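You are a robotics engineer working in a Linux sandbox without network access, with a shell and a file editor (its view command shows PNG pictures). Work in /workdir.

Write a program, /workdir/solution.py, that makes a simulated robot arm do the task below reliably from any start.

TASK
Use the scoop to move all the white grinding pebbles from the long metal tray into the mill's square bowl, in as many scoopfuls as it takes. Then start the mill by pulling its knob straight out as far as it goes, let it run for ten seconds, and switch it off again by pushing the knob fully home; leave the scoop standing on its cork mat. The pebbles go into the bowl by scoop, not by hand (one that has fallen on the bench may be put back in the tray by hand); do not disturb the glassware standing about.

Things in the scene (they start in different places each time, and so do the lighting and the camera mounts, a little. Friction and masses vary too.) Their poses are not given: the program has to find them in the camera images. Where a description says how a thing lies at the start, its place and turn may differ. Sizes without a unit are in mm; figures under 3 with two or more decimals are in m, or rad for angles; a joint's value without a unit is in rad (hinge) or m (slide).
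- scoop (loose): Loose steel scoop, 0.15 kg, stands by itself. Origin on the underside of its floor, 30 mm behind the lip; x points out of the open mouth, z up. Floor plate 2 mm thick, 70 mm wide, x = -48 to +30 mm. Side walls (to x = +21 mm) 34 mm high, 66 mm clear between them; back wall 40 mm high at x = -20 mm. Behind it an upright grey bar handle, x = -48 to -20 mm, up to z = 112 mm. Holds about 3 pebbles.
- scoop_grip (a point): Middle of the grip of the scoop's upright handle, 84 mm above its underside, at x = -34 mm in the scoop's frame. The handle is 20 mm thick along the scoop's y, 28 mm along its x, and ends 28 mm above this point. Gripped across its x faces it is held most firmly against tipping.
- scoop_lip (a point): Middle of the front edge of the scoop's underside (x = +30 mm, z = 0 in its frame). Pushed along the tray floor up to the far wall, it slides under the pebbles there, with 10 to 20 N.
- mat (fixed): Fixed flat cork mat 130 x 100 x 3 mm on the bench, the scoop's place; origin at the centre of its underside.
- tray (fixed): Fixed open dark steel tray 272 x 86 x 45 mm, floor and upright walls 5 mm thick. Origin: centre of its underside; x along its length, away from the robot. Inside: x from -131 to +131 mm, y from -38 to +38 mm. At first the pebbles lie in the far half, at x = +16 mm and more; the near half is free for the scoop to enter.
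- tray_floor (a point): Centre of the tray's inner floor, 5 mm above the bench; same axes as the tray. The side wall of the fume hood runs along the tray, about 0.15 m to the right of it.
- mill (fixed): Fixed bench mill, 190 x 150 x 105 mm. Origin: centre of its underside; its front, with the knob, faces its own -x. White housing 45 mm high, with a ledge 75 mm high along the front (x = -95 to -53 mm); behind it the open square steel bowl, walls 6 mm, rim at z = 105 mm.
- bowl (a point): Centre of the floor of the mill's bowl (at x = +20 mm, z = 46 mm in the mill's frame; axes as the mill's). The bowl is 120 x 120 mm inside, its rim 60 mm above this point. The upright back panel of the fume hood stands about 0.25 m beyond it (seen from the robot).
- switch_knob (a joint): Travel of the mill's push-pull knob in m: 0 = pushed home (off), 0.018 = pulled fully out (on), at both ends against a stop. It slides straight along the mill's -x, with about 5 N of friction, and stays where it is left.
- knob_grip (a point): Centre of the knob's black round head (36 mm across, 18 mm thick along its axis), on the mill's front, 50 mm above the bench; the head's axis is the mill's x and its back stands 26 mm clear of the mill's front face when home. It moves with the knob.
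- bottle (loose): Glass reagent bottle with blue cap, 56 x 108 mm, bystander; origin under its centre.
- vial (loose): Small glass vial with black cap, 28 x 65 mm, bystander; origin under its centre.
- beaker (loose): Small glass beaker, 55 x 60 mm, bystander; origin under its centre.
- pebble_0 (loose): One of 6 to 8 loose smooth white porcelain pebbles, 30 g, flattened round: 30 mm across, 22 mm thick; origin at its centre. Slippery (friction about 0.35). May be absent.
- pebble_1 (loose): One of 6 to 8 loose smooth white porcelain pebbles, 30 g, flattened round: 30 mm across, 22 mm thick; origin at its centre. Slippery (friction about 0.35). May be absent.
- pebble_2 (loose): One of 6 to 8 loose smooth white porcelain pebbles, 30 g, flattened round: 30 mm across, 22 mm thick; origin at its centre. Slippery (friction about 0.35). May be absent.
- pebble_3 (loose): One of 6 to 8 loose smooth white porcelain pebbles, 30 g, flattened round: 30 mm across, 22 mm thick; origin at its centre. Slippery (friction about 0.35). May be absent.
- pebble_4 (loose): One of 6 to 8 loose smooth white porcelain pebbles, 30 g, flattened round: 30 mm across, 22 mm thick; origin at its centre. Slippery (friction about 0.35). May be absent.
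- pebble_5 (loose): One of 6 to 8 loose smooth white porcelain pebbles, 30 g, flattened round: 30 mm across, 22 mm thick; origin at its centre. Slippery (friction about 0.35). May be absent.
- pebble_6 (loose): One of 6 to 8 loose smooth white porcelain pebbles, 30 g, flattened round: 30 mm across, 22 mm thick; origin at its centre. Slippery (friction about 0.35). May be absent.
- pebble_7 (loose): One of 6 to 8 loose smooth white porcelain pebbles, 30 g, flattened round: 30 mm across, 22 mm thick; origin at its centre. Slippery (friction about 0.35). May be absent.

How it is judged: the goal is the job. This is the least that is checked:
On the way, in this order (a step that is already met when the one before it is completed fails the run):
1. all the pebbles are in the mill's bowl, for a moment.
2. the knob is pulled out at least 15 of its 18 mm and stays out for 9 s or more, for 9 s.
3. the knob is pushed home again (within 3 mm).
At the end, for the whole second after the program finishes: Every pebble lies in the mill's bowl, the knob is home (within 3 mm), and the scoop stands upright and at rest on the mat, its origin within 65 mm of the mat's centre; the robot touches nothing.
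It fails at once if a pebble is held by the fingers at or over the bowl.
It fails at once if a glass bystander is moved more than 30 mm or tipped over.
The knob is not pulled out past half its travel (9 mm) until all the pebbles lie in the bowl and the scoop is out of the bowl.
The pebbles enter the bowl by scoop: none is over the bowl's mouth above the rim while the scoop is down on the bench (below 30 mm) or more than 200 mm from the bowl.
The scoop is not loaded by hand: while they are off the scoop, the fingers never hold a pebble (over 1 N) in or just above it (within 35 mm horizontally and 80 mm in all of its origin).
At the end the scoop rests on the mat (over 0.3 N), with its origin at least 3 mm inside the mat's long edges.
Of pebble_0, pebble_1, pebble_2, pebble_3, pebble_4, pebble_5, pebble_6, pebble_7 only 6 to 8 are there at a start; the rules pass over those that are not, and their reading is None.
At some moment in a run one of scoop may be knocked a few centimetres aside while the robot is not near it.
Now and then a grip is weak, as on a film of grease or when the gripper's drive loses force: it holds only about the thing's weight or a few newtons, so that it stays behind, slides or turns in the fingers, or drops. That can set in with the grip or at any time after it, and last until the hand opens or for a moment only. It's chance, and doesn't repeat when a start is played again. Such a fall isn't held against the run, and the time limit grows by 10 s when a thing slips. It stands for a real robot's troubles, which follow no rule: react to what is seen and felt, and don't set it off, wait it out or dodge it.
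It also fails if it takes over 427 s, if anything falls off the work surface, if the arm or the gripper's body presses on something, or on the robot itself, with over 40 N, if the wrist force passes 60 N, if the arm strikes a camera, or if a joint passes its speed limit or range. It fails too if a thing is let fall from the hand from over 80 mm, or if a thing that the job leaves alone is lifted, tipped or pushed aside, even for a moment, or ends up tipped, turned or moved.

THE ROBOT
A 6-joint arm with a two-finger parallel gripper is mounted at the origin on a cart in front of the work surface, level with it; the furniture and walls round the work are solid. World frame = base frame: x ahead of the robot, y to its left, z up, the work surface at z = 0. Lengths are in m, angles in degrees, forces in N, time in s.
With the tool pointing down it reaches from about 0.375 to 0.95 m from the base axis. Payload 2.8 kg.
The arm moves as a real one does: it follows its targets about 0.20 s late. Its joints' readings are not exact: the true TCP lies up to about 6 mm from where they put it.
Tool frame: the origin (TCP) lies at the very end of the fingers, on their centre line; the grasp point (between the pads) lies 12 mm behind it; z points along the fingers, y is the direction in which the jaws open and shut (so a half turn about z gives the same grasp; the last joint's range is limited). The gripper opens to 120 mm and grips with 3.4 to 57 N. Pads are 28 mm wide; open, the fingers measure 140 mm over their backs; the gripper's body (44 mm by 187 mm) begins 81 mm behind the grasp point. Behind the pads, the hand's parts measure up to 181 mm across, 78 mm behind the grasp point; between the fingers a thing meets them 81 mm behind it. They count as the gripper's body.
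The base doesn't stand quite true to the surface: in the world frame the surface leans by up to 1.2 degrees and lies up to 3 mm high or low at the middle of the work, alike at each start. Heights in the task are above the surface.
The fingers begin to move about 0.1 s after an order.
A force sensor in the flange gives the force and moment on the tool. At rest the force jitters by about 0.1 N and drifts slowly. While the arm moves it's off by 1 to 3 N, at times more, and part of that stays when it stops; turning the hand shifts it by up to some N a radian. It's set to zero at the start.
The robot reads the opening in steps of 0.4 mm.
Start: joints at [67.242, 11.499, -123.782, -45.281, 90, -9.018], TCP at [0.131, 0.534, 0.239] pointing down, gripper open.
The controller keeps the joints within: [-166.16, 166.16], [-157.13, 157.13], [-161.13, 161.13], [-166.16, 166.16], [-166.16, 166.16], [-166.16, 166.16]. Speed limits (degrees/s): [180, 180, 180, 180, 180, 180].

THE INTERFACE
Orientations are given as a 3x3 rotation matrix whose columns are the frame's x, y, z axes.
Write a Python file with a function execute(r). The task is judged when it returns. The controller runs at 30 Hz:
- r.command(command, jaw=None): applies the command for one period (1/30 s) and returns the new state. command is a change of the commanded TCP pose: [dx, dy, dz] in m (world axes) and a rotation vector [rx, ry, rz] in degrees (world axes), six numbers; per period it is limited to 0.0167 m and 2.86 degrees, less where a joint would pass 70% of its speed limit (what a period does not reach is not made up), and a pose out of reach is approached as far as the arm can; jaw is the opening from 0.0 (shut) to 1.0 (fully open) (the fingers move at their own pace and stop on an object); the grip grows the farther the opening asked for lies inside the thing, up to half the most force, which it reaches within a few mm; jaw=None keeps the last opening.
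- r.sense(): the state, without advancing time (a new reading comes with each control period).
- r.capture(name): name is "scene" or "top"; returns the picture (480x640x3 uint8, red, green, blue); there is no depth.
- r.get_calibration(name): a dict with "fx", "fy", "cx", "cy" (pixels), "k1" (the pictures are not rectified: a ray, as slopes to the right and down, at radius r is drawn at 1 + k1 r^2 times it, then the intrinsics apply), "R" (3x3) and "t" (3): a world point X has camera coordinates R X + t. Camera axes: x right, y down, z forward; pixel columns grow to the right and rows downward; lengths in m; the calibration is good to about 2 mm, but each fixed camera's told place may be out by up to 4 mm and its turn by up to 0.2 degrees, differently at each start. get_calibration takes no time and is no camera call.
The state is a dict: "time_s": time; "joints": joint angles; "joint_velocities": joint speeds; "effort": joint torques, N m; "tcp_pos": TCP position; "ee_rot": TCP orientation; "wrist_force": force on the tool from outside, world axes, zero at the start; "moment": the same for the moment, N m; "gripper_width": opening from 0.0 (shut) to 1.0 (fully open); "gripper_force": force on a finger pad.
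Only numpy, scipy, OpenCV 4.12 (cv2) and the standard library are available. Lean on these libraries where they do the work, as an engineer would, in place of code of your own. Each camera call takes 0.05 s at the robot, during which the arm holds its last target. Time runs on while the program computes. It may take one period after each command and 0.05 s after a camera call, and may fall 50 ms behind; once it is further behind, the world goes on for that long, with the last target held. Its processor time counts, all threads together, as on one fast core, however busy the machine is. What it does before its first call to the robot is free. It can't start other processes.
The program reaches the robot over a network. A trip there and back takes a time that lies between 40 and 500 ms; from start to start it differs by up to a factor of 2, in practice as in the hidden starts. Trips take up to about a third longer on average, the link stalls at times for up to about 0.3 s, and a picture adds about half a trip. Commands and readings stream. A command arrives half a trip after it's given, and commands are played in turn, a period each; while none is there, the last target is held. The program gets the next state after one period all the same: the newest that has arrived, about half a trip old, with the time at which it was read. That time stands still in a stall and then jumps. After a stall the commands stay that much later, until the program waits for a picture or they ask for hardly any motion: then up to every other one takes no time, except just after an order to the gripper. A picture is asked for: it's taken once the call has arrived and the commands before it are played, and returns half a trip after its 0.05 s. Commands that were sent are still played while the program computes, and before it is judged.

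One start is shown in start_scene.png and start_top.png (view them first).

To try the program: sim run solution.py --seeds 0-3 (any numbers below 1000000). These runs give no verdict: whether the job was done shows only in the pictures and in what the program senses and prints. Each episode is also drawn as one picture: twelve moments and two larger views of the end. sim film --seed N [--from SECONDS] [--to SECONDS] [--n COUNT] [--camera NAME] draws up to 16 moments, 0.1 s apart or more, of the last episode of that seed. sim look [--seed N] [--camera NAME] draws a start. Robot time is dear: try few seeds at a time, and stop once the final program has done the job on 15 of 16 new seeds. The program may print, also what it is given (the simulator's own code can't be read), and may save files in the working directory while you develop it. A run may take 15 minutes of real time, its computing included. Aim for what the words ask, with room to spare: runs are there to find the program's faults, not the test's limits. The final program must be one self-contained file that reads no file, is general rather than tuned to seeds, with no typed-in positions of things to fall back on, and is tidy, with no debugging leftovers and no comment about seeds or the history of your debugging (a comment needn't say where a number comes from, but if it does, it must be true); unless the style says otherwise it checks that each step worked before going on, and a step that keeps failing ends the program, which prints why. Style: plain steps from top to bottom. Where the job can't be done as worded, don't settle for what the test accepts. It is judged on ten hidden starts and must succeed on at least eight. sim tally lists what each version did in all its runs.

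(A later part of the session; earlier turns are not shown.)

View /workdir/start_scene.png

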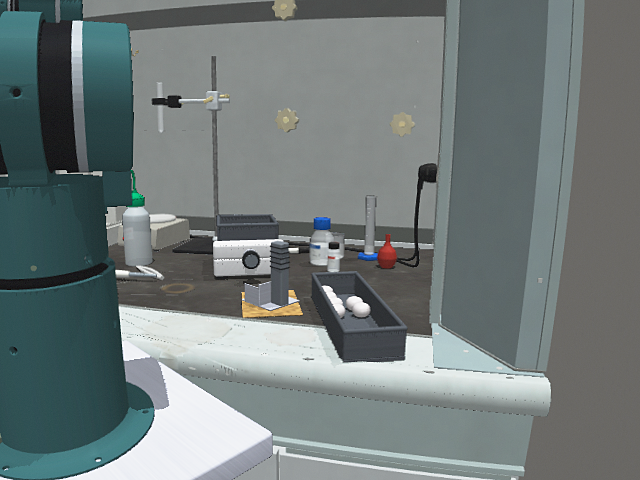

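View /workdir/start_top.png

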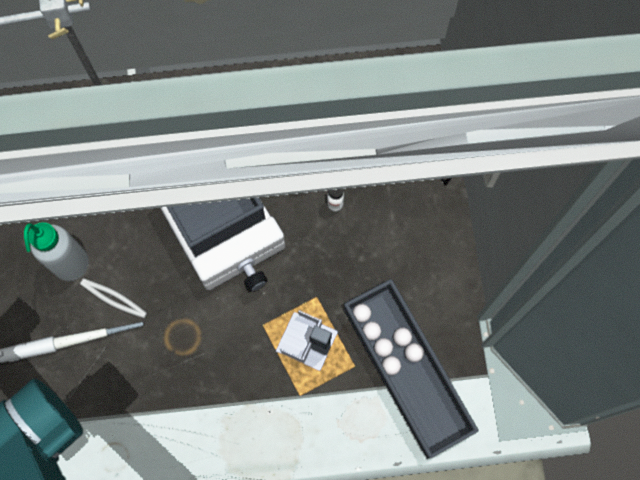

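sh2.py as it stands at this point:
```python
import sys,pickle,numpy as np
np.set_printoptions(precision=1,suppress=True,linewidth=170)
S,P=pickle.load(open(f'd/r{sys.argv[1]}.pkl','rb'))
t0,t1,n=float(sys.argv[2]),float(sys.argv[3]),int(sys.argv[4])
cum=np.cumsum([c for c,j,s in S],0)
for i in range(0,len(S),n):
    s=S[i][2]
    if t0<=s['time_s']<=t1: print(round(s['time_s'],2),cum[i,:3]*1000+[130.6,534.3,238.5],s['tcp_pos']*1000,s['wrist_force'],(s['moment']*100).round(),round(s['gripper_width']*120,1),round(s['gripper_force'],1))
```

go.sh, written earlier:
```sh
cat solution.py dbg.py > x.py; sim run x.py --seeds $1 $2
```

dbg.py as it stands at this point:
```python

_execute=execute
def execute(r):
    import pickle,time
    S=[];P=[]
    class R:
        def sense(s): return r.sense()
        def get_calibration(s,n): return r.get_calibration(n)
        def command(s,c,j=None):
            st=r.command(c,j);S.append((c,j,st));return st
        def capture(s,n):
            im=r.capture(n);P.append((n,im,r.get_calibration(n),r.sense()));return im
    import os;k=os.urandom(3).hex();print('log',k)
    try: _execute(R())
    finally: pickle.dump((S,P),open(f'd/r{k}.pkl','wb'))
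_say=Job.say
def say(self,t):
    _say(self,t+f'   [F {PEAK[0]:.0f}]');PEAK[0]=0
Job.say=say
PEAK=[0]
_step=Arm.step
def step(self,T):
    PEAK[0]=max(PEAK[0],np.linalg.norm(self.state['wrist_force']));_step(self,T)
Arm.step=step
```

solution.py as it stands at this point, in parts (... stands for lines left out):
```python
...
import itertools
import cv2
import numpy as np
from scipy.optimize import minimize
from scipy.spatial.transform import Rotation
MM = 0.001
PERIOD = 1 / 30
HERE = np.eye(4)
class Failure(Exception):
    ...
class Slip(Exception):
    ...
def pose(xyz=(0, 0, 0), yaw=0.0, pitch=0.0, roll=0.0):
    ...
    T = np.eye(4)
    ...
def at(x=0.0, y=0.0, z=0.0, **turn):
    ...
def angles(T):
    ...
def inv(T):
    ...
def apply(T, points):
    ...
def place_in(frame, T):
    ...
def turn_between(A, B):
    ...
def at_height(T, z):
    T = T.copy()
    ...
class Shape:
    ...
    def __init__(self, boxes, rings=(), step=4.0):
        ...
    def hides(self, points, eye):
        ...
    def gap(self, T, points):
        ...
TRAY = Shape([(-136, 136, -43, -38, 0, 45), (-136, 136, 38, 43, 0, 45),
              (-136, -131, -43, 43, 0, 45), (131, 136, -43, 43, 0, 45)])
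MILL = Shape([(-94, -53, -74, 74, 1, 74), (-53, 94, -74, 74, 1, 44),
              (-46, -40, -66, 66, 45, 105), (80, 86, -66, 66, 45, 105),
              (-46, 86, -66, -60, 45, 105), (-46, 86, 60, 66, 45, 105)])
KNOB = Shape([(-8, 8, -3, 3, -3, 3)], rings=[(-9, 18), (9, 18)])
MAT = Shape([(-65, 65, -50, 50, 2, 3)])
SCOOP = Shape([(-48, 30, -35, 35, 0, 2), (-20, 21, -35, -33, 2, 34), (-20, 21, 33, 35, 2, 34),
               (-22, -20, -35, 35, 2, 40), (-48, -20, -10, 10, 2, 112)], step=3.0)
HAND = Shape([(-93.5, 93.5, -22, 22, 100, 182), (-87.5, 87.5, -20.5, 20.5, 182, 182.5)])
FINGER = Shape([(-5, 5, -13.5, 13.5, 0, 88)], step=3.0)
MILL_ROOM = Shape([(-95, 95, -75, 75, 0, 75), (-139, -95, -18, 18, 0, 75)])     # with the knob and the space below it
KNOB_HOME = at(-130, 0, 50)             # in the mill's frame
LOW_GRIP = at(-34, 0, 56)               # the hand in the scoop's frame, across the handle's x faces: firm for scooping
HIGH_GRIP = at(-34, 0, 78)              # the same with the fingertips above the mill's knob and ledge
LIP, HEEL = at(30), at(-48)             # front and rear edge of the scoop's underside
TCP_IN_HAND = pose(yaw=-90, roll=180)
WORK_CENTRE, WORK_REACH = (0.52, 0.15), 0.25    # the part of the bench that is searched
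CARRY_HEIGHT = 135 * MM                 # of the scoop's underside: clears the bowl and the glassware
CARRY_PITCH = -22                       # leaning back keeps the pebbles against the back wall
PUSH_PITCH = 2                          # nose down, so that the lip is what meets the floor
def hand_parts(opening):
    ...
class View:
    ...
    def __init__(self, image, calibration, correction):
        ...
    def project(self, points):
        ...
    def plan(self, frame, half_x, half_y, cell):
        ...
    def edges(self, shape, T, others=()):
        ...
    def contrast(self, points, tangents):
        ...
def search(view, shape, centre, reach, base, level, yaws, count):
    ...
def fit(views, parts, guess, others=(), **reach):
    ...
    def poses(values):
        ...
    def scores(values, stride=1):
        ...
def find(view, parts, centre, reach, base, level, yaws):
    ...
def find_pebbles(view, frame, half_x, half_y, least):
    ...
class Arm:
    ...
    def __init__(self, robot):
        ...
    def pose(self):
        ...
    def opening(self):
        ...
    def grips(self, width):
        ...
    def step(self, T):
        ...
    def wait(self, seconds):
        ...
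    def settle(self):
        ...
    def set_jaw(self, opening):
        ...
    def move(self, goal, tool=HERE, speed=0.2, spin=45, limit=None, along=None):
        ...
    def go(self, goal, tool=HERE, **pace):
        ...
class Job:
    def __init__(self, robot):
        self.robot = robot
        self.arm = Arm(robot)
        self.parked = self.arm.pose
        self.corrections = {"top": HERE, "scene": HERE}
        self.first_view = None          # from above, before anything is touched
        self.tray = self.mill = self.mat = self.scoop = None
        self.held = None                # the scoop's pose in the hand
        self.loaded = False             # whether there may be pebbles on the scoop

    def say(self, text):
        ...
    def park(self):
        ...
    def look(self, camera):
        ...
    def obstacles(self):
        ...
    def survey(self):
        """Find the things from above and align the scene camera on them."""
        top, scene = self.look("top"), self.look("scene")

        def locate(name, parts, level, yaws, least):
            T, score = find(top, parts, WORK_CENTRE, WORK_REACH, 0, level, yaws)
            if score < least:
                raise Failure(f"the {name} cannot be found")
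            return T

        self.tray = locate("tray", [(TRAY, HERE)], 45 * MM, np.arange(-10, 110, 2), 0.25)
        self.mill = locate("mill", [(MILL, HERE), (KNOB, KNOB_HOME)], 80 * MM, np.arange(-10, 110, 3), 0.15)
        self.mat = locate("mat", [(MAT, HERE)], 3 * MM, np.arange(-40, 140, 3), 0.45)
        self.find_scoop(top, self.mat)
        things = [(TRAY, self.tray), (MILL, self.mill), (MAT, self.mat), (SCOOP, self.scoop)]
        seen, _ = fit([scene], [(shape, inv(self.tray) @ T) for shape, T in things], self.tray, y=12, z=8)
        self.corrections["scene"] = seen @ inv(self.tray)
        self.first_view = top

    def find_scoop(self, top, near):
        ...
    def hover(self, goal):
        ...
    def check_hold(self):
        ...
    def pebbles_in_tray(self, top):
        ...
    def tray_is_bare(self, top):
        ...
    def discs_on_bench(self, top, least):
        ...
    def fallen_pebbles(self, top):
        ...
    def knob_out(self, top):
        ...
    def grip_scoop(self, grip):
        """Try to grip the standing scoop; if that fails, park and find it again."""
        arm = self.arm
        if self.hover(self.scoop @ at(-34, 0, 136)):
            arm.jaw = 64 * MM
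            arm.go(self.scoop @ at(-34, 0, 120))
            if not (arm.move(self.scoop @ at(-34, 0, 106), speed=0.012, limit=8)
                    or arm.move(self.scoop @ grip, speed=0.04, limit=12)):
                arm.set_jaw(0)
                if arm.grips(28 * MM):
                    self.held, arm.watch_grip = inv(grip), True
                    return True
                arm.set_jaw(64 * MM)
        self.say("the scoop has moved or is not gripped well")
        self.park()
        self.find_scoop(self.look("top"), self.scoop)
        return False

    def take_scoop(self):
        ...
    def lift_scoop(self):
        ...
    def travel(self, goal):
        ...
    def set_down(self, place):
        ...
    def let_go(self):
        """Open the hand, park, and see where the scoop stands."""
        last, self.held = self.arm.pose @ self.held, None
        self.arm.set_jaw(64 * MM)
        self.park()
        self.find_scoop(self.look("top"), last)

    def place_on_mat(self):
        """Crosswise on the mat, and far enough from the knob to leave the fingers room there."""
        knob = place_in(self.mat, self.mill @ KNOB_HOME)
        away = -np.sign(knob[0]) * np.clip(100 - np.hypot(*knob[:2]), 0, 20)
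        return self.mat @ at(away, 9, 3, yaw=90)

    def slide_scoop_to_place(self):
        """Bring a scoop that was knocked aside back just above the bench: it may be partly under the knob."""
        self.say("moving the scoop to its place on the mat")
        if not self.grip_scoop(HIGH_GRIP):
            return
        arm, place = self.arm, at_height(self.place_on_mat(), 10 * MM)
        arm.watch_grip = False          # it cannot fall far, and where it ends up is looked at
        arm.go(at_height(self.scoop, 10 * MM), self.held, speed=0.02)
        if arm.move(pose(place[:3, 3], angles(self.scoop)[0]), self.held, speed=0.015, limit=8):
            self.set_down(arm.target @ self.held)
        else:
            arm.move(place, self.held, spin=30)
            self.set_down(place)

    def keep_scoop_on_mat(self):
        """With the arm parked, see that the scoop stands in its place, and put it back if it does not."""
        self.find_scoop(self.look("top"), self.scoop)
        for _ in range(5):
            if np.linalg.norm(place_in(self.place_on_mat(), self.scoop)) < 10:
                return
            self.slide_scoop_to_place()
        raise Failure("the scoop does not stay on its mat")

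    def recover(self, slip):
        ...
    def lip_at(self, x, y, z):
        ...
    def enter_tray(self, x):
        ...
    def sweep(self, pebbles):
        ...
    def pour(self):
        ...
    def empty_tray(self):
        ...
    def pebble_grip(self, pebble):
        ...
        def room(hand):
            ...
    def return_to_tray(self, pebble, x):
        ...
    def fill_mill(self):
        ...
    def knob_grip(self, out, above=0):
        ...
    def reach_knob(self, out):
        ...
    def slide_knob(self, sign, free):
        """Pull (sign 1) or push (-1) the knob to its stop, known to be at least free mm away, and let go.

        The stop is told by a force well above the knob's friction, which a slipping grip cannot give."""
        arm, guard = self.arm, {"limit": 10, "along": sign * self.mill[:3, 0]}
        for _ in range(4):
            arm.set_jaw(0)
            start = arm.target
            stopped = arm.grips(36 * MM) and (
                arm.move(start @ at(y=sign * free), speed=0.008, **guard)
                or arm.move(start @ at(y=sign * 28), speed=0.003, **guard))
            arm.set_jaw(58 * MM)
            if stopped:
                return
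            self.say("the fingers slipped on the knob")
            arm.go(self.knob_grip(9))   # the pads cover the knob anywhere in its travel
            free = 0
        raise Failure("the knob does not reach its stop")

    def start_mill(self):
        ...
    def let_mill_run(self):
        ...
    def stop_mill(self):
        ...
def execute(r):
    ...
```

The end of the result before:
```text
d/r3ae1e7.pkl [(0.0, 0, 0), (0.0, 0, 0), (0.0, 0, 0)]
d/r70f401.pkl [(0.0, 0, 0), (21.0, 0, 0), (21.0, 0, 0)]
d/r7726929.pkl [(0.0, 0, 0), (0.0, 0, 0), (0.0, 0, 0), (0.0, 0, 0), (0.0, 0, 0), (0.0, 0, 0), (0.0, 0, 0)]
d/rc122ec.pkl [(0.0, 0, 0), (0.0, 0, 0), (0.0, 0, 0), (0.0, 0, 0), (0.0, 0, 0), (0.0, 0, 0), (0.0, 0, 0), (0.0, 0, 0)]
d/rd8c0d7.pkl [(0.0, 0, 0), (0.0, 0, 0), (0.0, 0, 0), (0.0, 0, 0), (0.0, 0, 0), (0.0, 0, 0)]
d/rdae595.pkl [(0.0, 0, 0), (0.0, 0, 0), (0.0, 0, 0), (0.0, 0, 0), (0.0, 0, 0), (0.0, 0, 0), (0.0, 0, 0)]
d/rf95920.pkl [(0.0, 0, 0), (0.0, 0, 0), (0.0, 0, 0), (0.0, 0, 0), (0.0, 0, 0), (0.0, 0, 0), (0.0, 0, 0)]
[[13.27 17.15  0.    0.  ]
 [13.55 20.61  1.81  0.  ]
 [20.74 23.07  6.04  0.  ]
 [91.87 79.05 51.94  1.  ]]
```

```bash
cd /workdir; python3 - <<'E'
s=open('solution.py').read()
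def rep(a,b):
    global s
    assert s.count(a)==1,a
    s=s.replace(a,b)
rep("np.clip(100 - np.hypot(*knob[:2]), 0, 20)","np.clip(115 - np.hypot(*knob[:2]), 0, 26)")
rep("at(y=sign * 28)","at(y=sign * 26)")
rep('''            self.park()
            out = self.knob_out''','''            self.park()
            self.keep_scoop_on_mat()    # a scoop knocked aside can hide the knob
            out = self.knob_out''')
open('solution.py','w').write(s)
E
cat > t9.py <<'E'
import pickle,lib
from solution import *
np.set_printoptions(precision=2,suppress=True)
res=pickle.load(open('d/res.pkl','rb'));j=Job.__new__(Job);g=[]
for k,(d,(tray,mill,mat,sc)) in enumerate(zip(lib.load(),res)):
    j.tray,j.mill,j.mat=tray,mill,mat;T=j.place_on_mat();v=View(d['top'],d['ctop'],HERE)
    g.append([1000*min(s.gap(j.knob_grip(o)@t,apply(T,SCOOP.points)) for s,t in hand_parts(.058)) for o in (26,35)]+[np.hypot(*(T@LOW_GRIP)[:2,3]),max([0]+[t for t in np.arange(.4,.9,.02) if len(find_pebbles(v,sc@at(12,0,13),.02,.022,t))])])
print(np.sort(g,0)[[0,1,2,-3,-2,-1]])
E
python3 t9.py
cat > dbg.py <<'E'

_execute=execute
PEAK=[0];NOTE=[]
def execute(r):
    import pickle,os
    S=[];P=[]
    class R:
        def sense(s): return r.sense()
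        def get_calibration(s,n): return r.get_calibration(n)
        def command(s,c,j=None):
            st=r.command(c,j);S.append((c,j,st));PEAK[0]=max(PEAK[0],np.linalg.norm(st['wrist_force']));return st
        def capture(s,n):
            im=r.capture(n);P.append((n,im,r.get_calibration(n),r.sense()));return im
    k=os.urandom(3).hex();print('log',k)
    try: _execute(R())
    finally: pickle.dump((S,P),open(f'd/r{k}.pkl','wb'))
_say=Job.say
def say(self,t):
    _say(self,t+f'   [F {PEAK[0]:.0f}]');PEAK[0]=0
Job.say=say
E
time sh go.sh 5-6
```

```text
[[ 2.91  0.    0.4   0.  ]
 [ 4.97  1.    0.41  0.  ]
 [ 8.56  4.97  0.41  0.  ]
 [39.   30.    0.45  0.56]
 [40.33 31.34  0.47  0.68]
 [52.91 44.24  0.47  0.74]]
seed 5: ran (196.09 s, 6.06 s of it while the program computed)
  peaks (forces smoothed over 0.04 s; joint_speed as a share of its limit): {'wrist_N': 25.84, 'joint_speed': 0.33}
  printed:
    log 5ab7c9
      0.0 s  8 pebbles seen in the tray   [F 0]
     62.3 s  4 pebbles seen in the tray   [F 12]
    104.5 s  0 pebbles seen in the tray   [F 14]
    120.0 s  no pebble is left   [F 19]
    120.0 s  moving the scoop to its place on the mat   [F 0]
    173.2 s  the mill is on   [F 26]
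    192.8 s  the mill is off   [F 21]
    192.8 s  done   [F 0]
seed 6: ran (203.82 s, 6.38 s of it while the program computed)
  peaks (forces smoothed over 0.04 s; joint_speed as a share of its limit): {'wrist_N': 28.91, 'joint_speed': 0.32}
  printed:
    log 37fb22
      0.0 s  6 pebbles seen in the tray   [F 0]
     67.8 s  2 pebbles seen in the tray   [F 20]
    112.4 s  0 pebbles seen in the tray   [F 18]
    128.9 s  no pebble is left   [F 23]
    128.9 s  moving the scoop to its place on the mat   [F 0]
    180.6 s  the mill is on   [F 30]
    199.9 s  the mill is off   [F 19]
    199.9 s  done   [F 0]
seed 5 drawn, picture: /workdir/pics/film_55_5.png
seed 6 drawn, picture: /workdir/pics/film_55_6.png
2 run

real	4m52.732s
user	0m0.040s
sys	0m0.011s
```

```bash
cd /workdir; python3 - <<'E'
s=open('solution.py').read()
i=s.index('        """Crosswise on the mat');j=s.index('    def slide_scoop_to_place')
s=s[:i]+'''        """Crosswise and wholly on the mat, as near its middle as leaves the fingers room at the knob."""
        def merit(shift):
            points = apply(self.mat @ at(shift[0], shift[1] + 9, 3, yaw=90), SCOOP.points)
            room = min(shape.gap(self.knob_grip(35) @ T, points) for shape, T in hand_parts(58 * MM))
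            return min(room / MM, 12) - 0.05 * np.hypot(*shift)

        x, y = max(itertools.product(range(-27, 28, 9), (-8, 0, 8)), key=merit)
        return self.mat @ at(x, y + 9, 3, yaw=90)

'''+s[j:]
s=s.replace("def place_on_mat(self)","def choose_place(self)").replace("self.place_on_mat()","self.place")
s=s.replace("        self.first_view = top\n","        self.first_view, self.place = top, self.choose_place()\n")
s=s.replace("        self.held = None                # the","        self.place = None               # where on the mat the scoop is to stand\n        self.held = None                # the")
open('solution.py','w').write(s)
E
sed -i 's/j.place_on_mat()/j.choose_place()/' t9.py; python3 t9.py
cat > fault1.py <<'E'
_pour=Job.pour;N=[0]
def pour(self):
    N[0]+=1;arm=self.arm;lip=self.held@LIP
    if N[0]==2:
        p=self.mat@at(-20,70,0,yaw=40)
        self.travel(p@at(pitch=-22));arm.go(p@at(z=35,pitch=-22),lip,speed=.08);arm.move(p@at(z=12,pitch=28),lip,spin=15)
        arm.move(p@at(-50,0,25,pitch=35),lip,speed=.04);arm.move(p@at(-50,0,140),lip)
        self.travel(self.mill@at(0));self.loaded=False;self.say('INJECT spill')
    elif N[0]==3:
        self.travel(self.mill@at(0,pitch=-10));self.loaded=False;self.say('INJECT no pour')
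    else: _pour(self)
Job.pour=pour
E
cat > fault2.py <<'E'
_lift=Job.lift_scoop;N=[0];_step=Arm.step;K=[0];LOOSE=[0,None]
def step(self,T):
    j=self.jaw
    if LOOSE[0]>0:
        LOOSE[0]-=1
        if LOOSE[0]<LOOSE[2]: self.jaw=LOOSE[1]
    try: _step(self,T)
    finally: self.jaw=j
Arm.step=step
def lift(self):
    N[0]+=1
    if N[0]==2: LOOSE[:]=[95,.0295,35];self.say('INJECT loose scoop')
    _lift(self)
Job.lift_scoop=lift
_slide=Job.slide_knob
def slide(self,sign,free):
    if sign>0: LOOSE[:]=[200,.0365,125];self.say('INJECT loose knob')
    _slide(self,sign,free)
Job.slide_knob=slide
E
cat solution.py dbg.py fault1.py > f1.py; cat solution.py dbg.py fault2.py > f2.py
sim run f1.py --seeds 4; sim run f2.py --seeds 9
```

```text
[[ 1.    1.    0.41  0.  ]
 [ 5.58 10.97  0.41  0.  ]
 [ 7.83 11.68  0.41  0.  ]
 [30.12 23.    0.48  0.56]
 [32.49 24.51  0.48  0.68]
 [52.91 44.24  0.48  0.74]]
seed 4: ran (107.37 s, 3.18 s of it while the program computed)
  peaks (forces smoothed over 0.04 s; joint_speed as a share of its limit): {'wrist_N': 13.68, 'joint_speed': 0.33}
  printed:
    log a1c48b
      0.0 s  6 pebbles seen in the tray   [F 0]
     66.0 s  2 pebbles seen in the tray   [F 12]
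    105.8 s  stopped: the arm does not reach a pose that it needs   [F 14]
seed 4 drawn, picture: /workdir/pics/film_56_4.png
1 run
seed 9: ran (200.14 s, 6.66 s of it while the program computed)
  peaks (forces smoothed over 0.04 s; joint_speed as a share of its limit): {'wrist_N': 23.57, 'joint_speed': 0.33}
  printed:
    log 0a5836
      0.0 s  6 pebbles seen in the tray   [F 0]
     47.1 s  INJECT loose scoop   [F 27]
     49.5 s  slip: the fingers are 30 mm apart with 2 N   [F 6]
     94.4 s  4 pebbles seen in the tray   [F 15]
    138.6 s  0 pebbles seen in the tray   [F 18]
    154.1 s  no pebble is left   [F 20]
    167.5 s  INJECT loose knob   [F 2]
    177.1 s  the mill is on   [F 20]
    196.8 s  the mill is off   [F 20]
    196.8 s  done   [F 0]
seed 9 drawn, picture: /workdir/pics/film_57_9.png
1 run
```

```bash
cd /workdir; python3 sh2.py 0a5836 168 178 9;python3 sh2.py 0a5836 183 192 9; sed -i 's/p=self.mat@at(-20,70,0,yaw=40)/p=pose((.36,.31,0),70)/; s/pitch=-22/pitch=-8/g; s/at(-50,0,25/at(-25,0,30/; s/at(-50,0,140)/at(-25,0,140)/' fault1.py; cat solution.py dbg.py fault1.py > f1.py; sim run f1.py --seeds 9
```

```text
168.07 [462.1 226.9  31.5] [461.4 227.6  31.4] [-4.6 -0.8  2.2] [ 3. 83. 13.] 35.5 28.5
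168.36 [462.1 226.9  31.5] [461.3 227.6  31.4] [-5.  -0.8  2.4] [10. 80. 14.] 35.5 28.5
168.68 [462.1 226.9  31.5] [461.4 227.6  31.4] [-5.3 -0.7  2.7] [12. 81. 14.] 35.5 28.5
168.97 [462.  226.9  31.5] [461.4 227.6  31.4] [-5.4 -0.9  2.6] [13. 82. 14.] 35.5 28.5
169.28 [460.8 224.9  31.5] [461.4 227.6  31.4] [-5.2 -0.8  2.5] [12. 81. 13.] 35.5 28.5
169.58 [459.5 222.9  31.5] [461.4 227.6  31.4] [-7.8  1.8  0.3] [ 57. 131.  11.] 35.5 28.5
169.88 [458.2 220.9  31.5] [461.2 227.3  31.5] [-3.3  7.5 -7.6] [148.  49.   6.] 35.5 28.5
170.18 [456.9 218.9  31.5] [460.  225.6  31.5] [-3.4  7.4 -6. ] [150.  52.   7.] 35.5 28.5
170.48 [455.6 216.9  31.5] [459.2 223.7  31.8] [-3.6  7.5 -3.8] [155.  52. -10.] 36.6 3.4
170.78 [454.3 214.9  31.5] [458.  221.9  31.8] [-3.5  7.5 -3. ] [162.  60.  -9.] 36.6 3.6
171.06 [453.  212.9  31.5] [456.9 220.2  31.8] [-4.1  8.1 -1.8] [166.  67. -10.] 36.6 3.7
171.2 [452.8 212.7  31.5] [456.3 219.3  31.8] [-4.1  7.8 -1.7] [165.  64. -10.] 36.6 3.7
171.68 [452.8 212.7  31.5] [455.  217.4  31.9] [-4.9  7.9 -1. ] [169.  74.  -9.] 36.6 3.9
171.98 [452.8 212.7  31.5] [455.  217.4  31.8] [-4.7  8.1 -0.9] [168.  75.  -8.] 36.6 3.9
172.28 [452.4 212.1  31.5] [455.  217.4  31.8] [-4.5  8.  -0.6] [169.  74.  -8.] 36.6 3.9
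172.57 [451.9 211.3  31.5] [454.8 217.1  31.9] [-4.9  8.1 -0.1] [171.  75. -10.] 36.6 3.9
172.88 [451.5 210.6  31.5] [454.3 216.3  31.9] [-4.7  8.7 -0.3] [172.  77.  -9.] 36.6 4.0
173.18 [451.  209.8  31.5] [453.9 215.6  31.9] [-5.6  8.4  0.2] [173.  80.  -9.] 36.6 4.0
173.48 [450.5 209.1  31.5] [453.4 214.9  31.9] [-5.   8.   0.9] [175.  83.  -9.] 36.6 4.1
173.78 [450.  208.3  31.5] [452.9 214.2  31.9] [-4.6  8.6  0.7] [176.  84.  -9.] 36.6 4.1
174.08 [449.5 207.6  31.5] [452.5 213.5  31.9] [-4.5  8.9  1. ] [178.  88.  -9.] 36.6 4.2
174.38 [449.  206.8  31.5] [452.  212.8  31.9] [-4.8  9.   1.8] [179.  91. -10.] 36.6 4.3
174.53 [448.5 206.   31.5] [451.5 212.6  31.8] [-6.1  8.6  3.8] [175. 109.  -8.] 35.5 28.5
174.97 [448.  205.3  31.5] [451.3 212.5  31.9] [-2.6 10.6 -1.5] [221.  51.  -8.] 35.5 28.5
175.27 [448.  205.3  31.5] [451.3 212.5  31.9] [ 0.6 12.7 -6.3] [262. -18.  -9.] 35.5 28.5
175.58 [451.  211.7  31.9] [451.3 212.5  32. ] [  4.   15.8 -11.7] [308. -95. -11.] 35.5 28.5
175.88 [451.4 212.5  31.9] [451.2 212.6  32. ] [  5.   11.2 -11.2] [ 221. -108.   -8.] 35.5 28.5
176.18 [451.4 212.5  31.9] [452.6 210.6  32.4] [-0.2 -1.3  0.4] [-5. -6. -0.] 56.8 0.0
176.47 [451.4 212.5  31.9] [452.5 211.1  32.4] [-1.  -0.8 -0.9] [ 0. -2.  1.] 57.9 0.0
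176.77 [451.4 212.5  31.9] [452.5 212.2  32.6] [-1.  -0.3 -0.3] [ 0. -1. -0.] 57.9 0.0
177.08 [451.4 212.5  31.9] [451.9 212.5  32.3] [-0.2 -1.   0.1] [-1. -2.  3.] 57.9 0.0
177.36 [451.7 212.2  31.8] [451.7 212.5  32.1] [-0.7 -0.8  0.3] [ 1. -1.  1.] 57.9 0.0
177.67 [452.3 211.8  31.5] [451.  212.8  31.6] [-0.7 -1.4  0.3] [-1. -0.  2.] 57.9 0.0
177.97 [452.3 211.8  31.5] [451.2 212.1  30.5] [-0.6 -0.5  0.3] [ 2. -1.  0.] 57.9 0.0
183.06 [452.3 211.8  31.5] [452.2 211.8  31.5] [-0.4 -0.8 -0.6] [ 2. -1.  2.] 57.9 0.0
183.38 [452.3 211.8  31.5] [452.2 211.8  31.5] [-0.5 -0.6 -0.2] [ 2. -2.  1.] 57.9 0.0
183.68 [452.3 211.8  31.5] [452.2 211.8  31.5] [-0.8 -0.4 -0.4] [ 2. -2.  2.] 57.9 0.0
183.96 [452.3 211.8  31.5] [452.2 211.8  31.5] [-0.6 -0.4 -0.1] [ 2. -2.  1.] 57.9 0.0
184.25 [452.3 211.8  31.5] [451.5 212.6  31.3] [-4.5 -0.1  2.7] [24. 83.  3.] 35.5 28.5
184.57 [452.3 211.8  31.5] [451.5 212.6  31.3] [-4.   0.6  2.7] [33. 81.  4.] 35.5 28.5
184.88 [452.3 211.8  31.5] [451.5 212.6  31.3] [-3.4  0.3  2.9] [32. 80.  4.] 35.5 28.5
185.17 [452.3 211.8  31.5] [451.5 212.6  31.3] [-3.5  0.8  2.4] [32. 79.  3.] 35.5 28.5
185.47 [453.3 213.4  31.5] [451.5 212.6  31.3] [-3.7  0.7  2.5] [32. 79.  4.] 35.5 28.5
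185.78 [454.6 215.4  31.5] [451.6 212.8  31.3] [-8.4 -1.6  7.9] [ -9. 168.   3.] 35.5 28.5
186.07 [455.9 217.4  31.5] [452.8 214.5  31.3] [-8.  -2.6  6.9] [-13. 159.   6.] 35.5 28.5
186.38 [457.2 219.4  31.5] [454.1 216.4  31.2] [-7.7 -1.7  5.3] [-17. 150.   3.] 35.5 28.5
186.68 [458.5 221.4  31.5] [455.3 218.3  31.2] [-6.7 -1.9  4.5] [-21. 145.   4.] 35.5 28.5
186.97 [459.8 223.4  31.5] [456.5 220.1  31.2] [-7.7 -2.3  3.9] [-23. 143.   4.] 35.5 28.5
187.28 [461.1 225.4  31.5] [457.7 222.   31.2] [-7.2 -3.2  2.1] [-27. 133.   5.] 35.5 28.5
187.58 [461.5 226.1  31.5] [458.9 223.8  31.1] [-6.7 -2.3  0.5] [-32. 125.   5.] 35.5 28.5
187.88 [461.5 226.1  31.5] [459.6 224.9  31.1] [-6.1 -3.6 -0.6] [-32. 116.   6.] 35.5 28.5
188.18 [461.5 226.1  31.5] [459.7 225.   31.1] [-6.6 -3.4 -0.5] [-33. 116.   7.] 35.5 28.5
188.47 [461.8 226.5  31.5] [459.7 225.   31.1] [-6.7 -3.4 -0.6] [-32. 118.   6.] 35.5 28.5
188.78 [462.3 227.3  31.5] [459.8 225.2  31.1] [-6.6 -3.5 -0.4] [-31. 122.   5.] 35.5 28.5
189.07 [462.8 228.   31.5] [460.2 225.8  31.1] [-7.2 -3.3 -0.2] [-33. 119.   5.] 35.5 28.5
189.38 [463.2 228.8  31.5] [460.7 226.5  31.1] [-6.5 -3.7 -0.8] [-35. 116.   6.] 35.5 28.5
189.68 [463.7 229.5  31.5] [461.1 227.1  31.1] [-6.3 -3.1 -1.2] [-38. 112.   6.] 35.5 28.5
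189.98 [464.2 230.3  31.5] [461.3 227.4  31.1] [-9.1 -5.3  2.3] [-73. 171.   6.] 35.5 28.5
190.28 [463.4 229.6  31.4] [461.3 227.3  31. ] [-12.7  -7.9   7.4] [-122.  247.    5.] 35.5 28.5
190.58 [461.4 227.4  31.1] [461.3 227.4  31. ] [-14.4  -8.8  10.6] [-146.  294.    5.] 35.5 28.5
190.85 [461.4 227.4  31.1] [464.4 228.5  32.4] [1.9 0.8 0.8] [ 13. -21.   1.] 45.2 0.0
191.18 [461.4 227.4  31.1] [463.3 228.2  32. ] [-0.8 -0.  -0.6] [ 3. -1.  2.] 57.9 0.0
191.48 [461.4 227.4  31.1] [461.5 227.6  31.1] [-0.3 -0.5  0.1] [ 1. -0.  1.] 57.9 0.0
191.78 [461.4 227.4  31.1] [461.  227.7  31. ] [-0.  -0.5  0.2] [ 1. -1.  1.] 57.9 0.0
seed 9: ran (366.28 s, 11.27 s of it while the program computed)
  peaks (forces smoothed over 0.04 s; joint_speed as a share of its limit): {'wrist_N': 32.85, 'joint_speed': 0.33}
  printed:
    log 14e605
      0.0 s  6 pebbles seen in the tray   [F 0]
     66.4 s  3 pebbles seen in the tray   [F 27]
    112.1 s  INJECT spill   [F 15]
    112.1 s  0 pebbles seen in the tray   [F 0]
    127.2 s  3 pebbles seen on the bench   [F 19]
    144.0 s  3 pebbles seen on the bench   [F 29]
    160.1 s  3 pebbles seen on the bench   [F 33]
    175.9 s  0 pebbles seen in the tray   [F 28]
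    191.6 s  slip: the scoop has shifted in the fingers   [F 4]
    204.0 s  0 pebbles seen in the tray   [F 22]
    235.3 s  3 pebbles seen on the bench   [F 23]
    252.2 s  3 pebbles seen on the bench   [F 31]
    267.9 s  3 pebbles seen on the bench   [F 30]
    284.1 s  0 pebbles seen in the tray   [F 33]
    315.2 s  3 pebbles seen on the bench   [F 21]
    331.8 s  3 pebbles seen on the bench   [F 28]
    347.7 s  3 pebbles seen on the bench   [F 28]
    363.6 s  stopped: pebbles keep being left outside the bowl   [F 28]
seed 9 drawn, picture: /workdir/pics/film_58_9.png
1 run
```

```bash
cd /workdir; python3 sh2.py 14e605 134 141 6; python3 -c "
import pickle,cv2,numpy as np
S,P=pickle.load(open('d/r14e605.pkl','rb'))
print([(p[0],round(p[3]['time_s'])) for p in P])
g=lambda n,t: min([p for p in P if p[0]==n],key=lambda p:abs(p[3]['time_s']-t))[1]
z=lambda im,x,y: cv2.resize(im[y:y+200,x:x+250],None,fx=2.4,fy=2.4,interpolation=cv2.INTER_CUBIC)
cv2.imwrite('a.png',np.hstack([z(g('top',127),120,210),z(g('top',144),120,210),z(g('scene',191),140,150)])[...,::-1])"
```

View /workdir/a.png

```text
134.07 [354.6 348.6 144.4] [354.  348.2 144. ] [-3.6 -0.3  0.3] [ 1. -3.  7.] 46.0 0.0
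134.27 [354.6 348.6 142.3] [354.  348.2 144. ] [-3.5 -0.3  0.4] [ 1. -2.  7.] 46.0 0.0
134.46 [354.6 348.6 132.5] [354.  348.2 143.9] [-3.7 -0.7  0.7] [ 2. -3.  6.] 46.0 0.0
134.68 [354.6 348.6 118.6] [355.  348.9 141.5] [-3.3 -1.3 -0.2] [-0. -2.  6.] 46.0 0.0
134.88 [354.6 348.6 104.5] [357.  350.3 132.8] [-3.1 -1.1 -0.6] [ 1. -4.  7.] 46.0 0.0
135.07 [354.6 348.6  90.4] [355.4 349.2 118.1] [-3.6 -0.6  0.9] [ 3. -2.  7.] 46.0 0.0
135.27 [354.6 348.6  76.3] [355.  348.9 104.4] [-3.4 -1.9  0.6] [ 1. -2.  7.] 46.0 0.0
135.47 [354.6 348.6  62.2] [354.8 348.8  89.7] [-3.4 -0.9 -0.1] [ 1. -2.  8.] 46.0 0.0
135.68 [354.6 348.6  48.2] [354.5 348.6  75.5] [-3.9 -0.4  0.1] [-0. -3.  7.] 46.0 0.0
135.86 [354.6 348.6  35.4] [353.4 347.8  62.1] [-3.7 -0.6 -0.4] [-1. -4.  7.] 46.0 0.0
136.06 [354.6 348.6  29.7] [352.2 347.   47.5] [-4.2 -0.8  0.2] [ 0. -2.  8.] 46.0 0.0
136.27 [354.6 348.6  29.4] [353.8 348.   35.6] [-3.9 -1.1 -0.1] [ 1. -3.  8.] 46.0 0.0
136.45 [354.6 348.6  29.4] [354.2 348.4  30.6] [-2.9 -1.1 -0.7] [-0. -3.  6.] 46.0 0.0
136.68 [354.6 348.6  29.4] [354.6 348.6  29.7] [-3.1 -1.7 -0.5] [-1. -3.  8.] 46.0 0.0
136.87 [354.6 348.6  29.4] [354.6 348.6  29.5] [-3.5 -0.9 -0.4] [-1. -3.  7.] 46.0 0.0
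137.07 [354.6 348.6  29.4] [354.6 348.6  29.5] [-3.  -1.5 -0.8] [ 0. -3.  6.] 46.0 0.0
137.27 [354.6 348.6  27.4] [354.5 348.6  29.4] [-3.  -1.6 -0.7] [-1. -4.  7.] 46.0 0.0
137.47 [354.6 348.6  25. ] [354.5 348.6  29.1] [-3.3 -1.8 -0.6] [-0. -2.  7.] 46.0 0.0
137.67 [354.6 348.6  22.6] [354.5 348.6  27.3] [-3.4 -1.2 -0.2] [ 1. -4.  7.] 46.0 0.0
137.85 [354.6 348.6  20.2] [354.5 348.6  25.1] [-3.1 -0.7 -0.4] [ 1. -3.  6.] 46.0 0.0
138.07 [354.6 348.6  17.9] [354.5 348.6  22.6] [-4.1 -1.   1. ] [ 3. -2.  9.] 46.0 0.0
138.27 [354.6 348.6  15.5] [354.6 348.6  20.2] [-3.2 -0.6 -0.5] [ 0. -3.  7.] 46.0 0.0
138.47 [354.6 348.6  13.1] [355.3 349.2  18.8] [-5.8 -2.7  6.8] [-9. 20. 11.] 46.0 3.6
138.65 [355.  348.9  15. ] [357.1 350.5  18.8] [-7.2 -4.6 17.3] [-26.  50.  12.] 46.0 8.9
138.87 [355.7 349.4  18.8] [359.2 352.1  18.8] [-8.9 -5.9 27.2] [-16.  59.  15.] 46.0 13.6
139.05 [355.7 349.4  19.4] [359.3 352.2  18.9] [-8.5 -5.2 26.4] [-14.  55.  14.] 46.0 13.2
139.27 [355.7 349.4  29.1] [359.1 351.7  19.2] [-5.9 -4.  13.3] [-15.  24.  10.] 46.0 6.7
139.47 [355.7 349.4  51.1] [358.3 351.1  19.5] [-4.6 -2.8  3.7] [-13.   7.   8.] 46.0 2.4
139.67 [355.7 349.4  75.3] [357.4 350.6  29.5] [-3.6 -0.4 -1.7] [-1. -2.  7.] 46.0 0.0
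139.87 [355.7 349.4  99.6] [357.5 350.6  51.6] [-3.5 -0.6 -1.2] [-1. -2.  7.] 46.0 0.0
140.07 [355.7 349.4 123.8] [357.5 350.6  76.7] [-3.7 -1.1 -0.3] [-1. -2.  8.] 46.0 0.0
140.26 [355.7 349.4 148. ] [357.3 350.5  98.9] [-3.5 -1.3 -0.1] [-1. -3.  8.] 46.0 0.0
140.47 [355.7 349.4 171. ] [354.8 348.7 122.7] [-1.8 -1.2 -1.3] [-2. -3.  5.] 46.0 0.0
140.67 [355.7 349.4 183.1] [353.1 347.6 145.6] [-4.  -0.1  0.5] [ 1. -3.  7.] 46.0 0.0
140.86 [355.7 349.4 184.4] [353.2 347.7 167. ] [-3.1 -1.2  0.1] [ 1. -3.  7.] 46.0 0.0
[('top', 0), ('scene', 1), ('top', 3), ('top', 9), ('scene', 9), ('scene', 19), ('scene', 25), ('scene', 53), ('scene', 58), ('top', 67), ('scene', 71), ('scene', 97), ('top', 112), ('top', 128), ('top', 128), ('top', 132), ('scene', 132), ('top', 144), ('top', 148), ('scene', 148), ('top', 160), ('top', 164), ('scene', 164), ('top', 176), ('top', 177), ('top', 181), ('scene', 181), ('scene', 192), ('top', 204), ('top', 205), ('top', 209), ('scene', 209), ('scene', 220), ('top', 236), ('top', 236), ('top', 240), ('scene', 240), ('top', 253), ('top', 256), ('scene', 257), ('top', 268), ('top', 272), ('scene', 272), ('top', 284), ('top', 285), ('top', 289), ('scene', 289), ('scene', 300), ('top', 316), ('top', 316), ('top', 320), ('scene', 320), ('top', 332), ('top', 336), ('scene', 336), ('top', 348), ('top', 352), ('scene', 352), ('top', 364)]
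```

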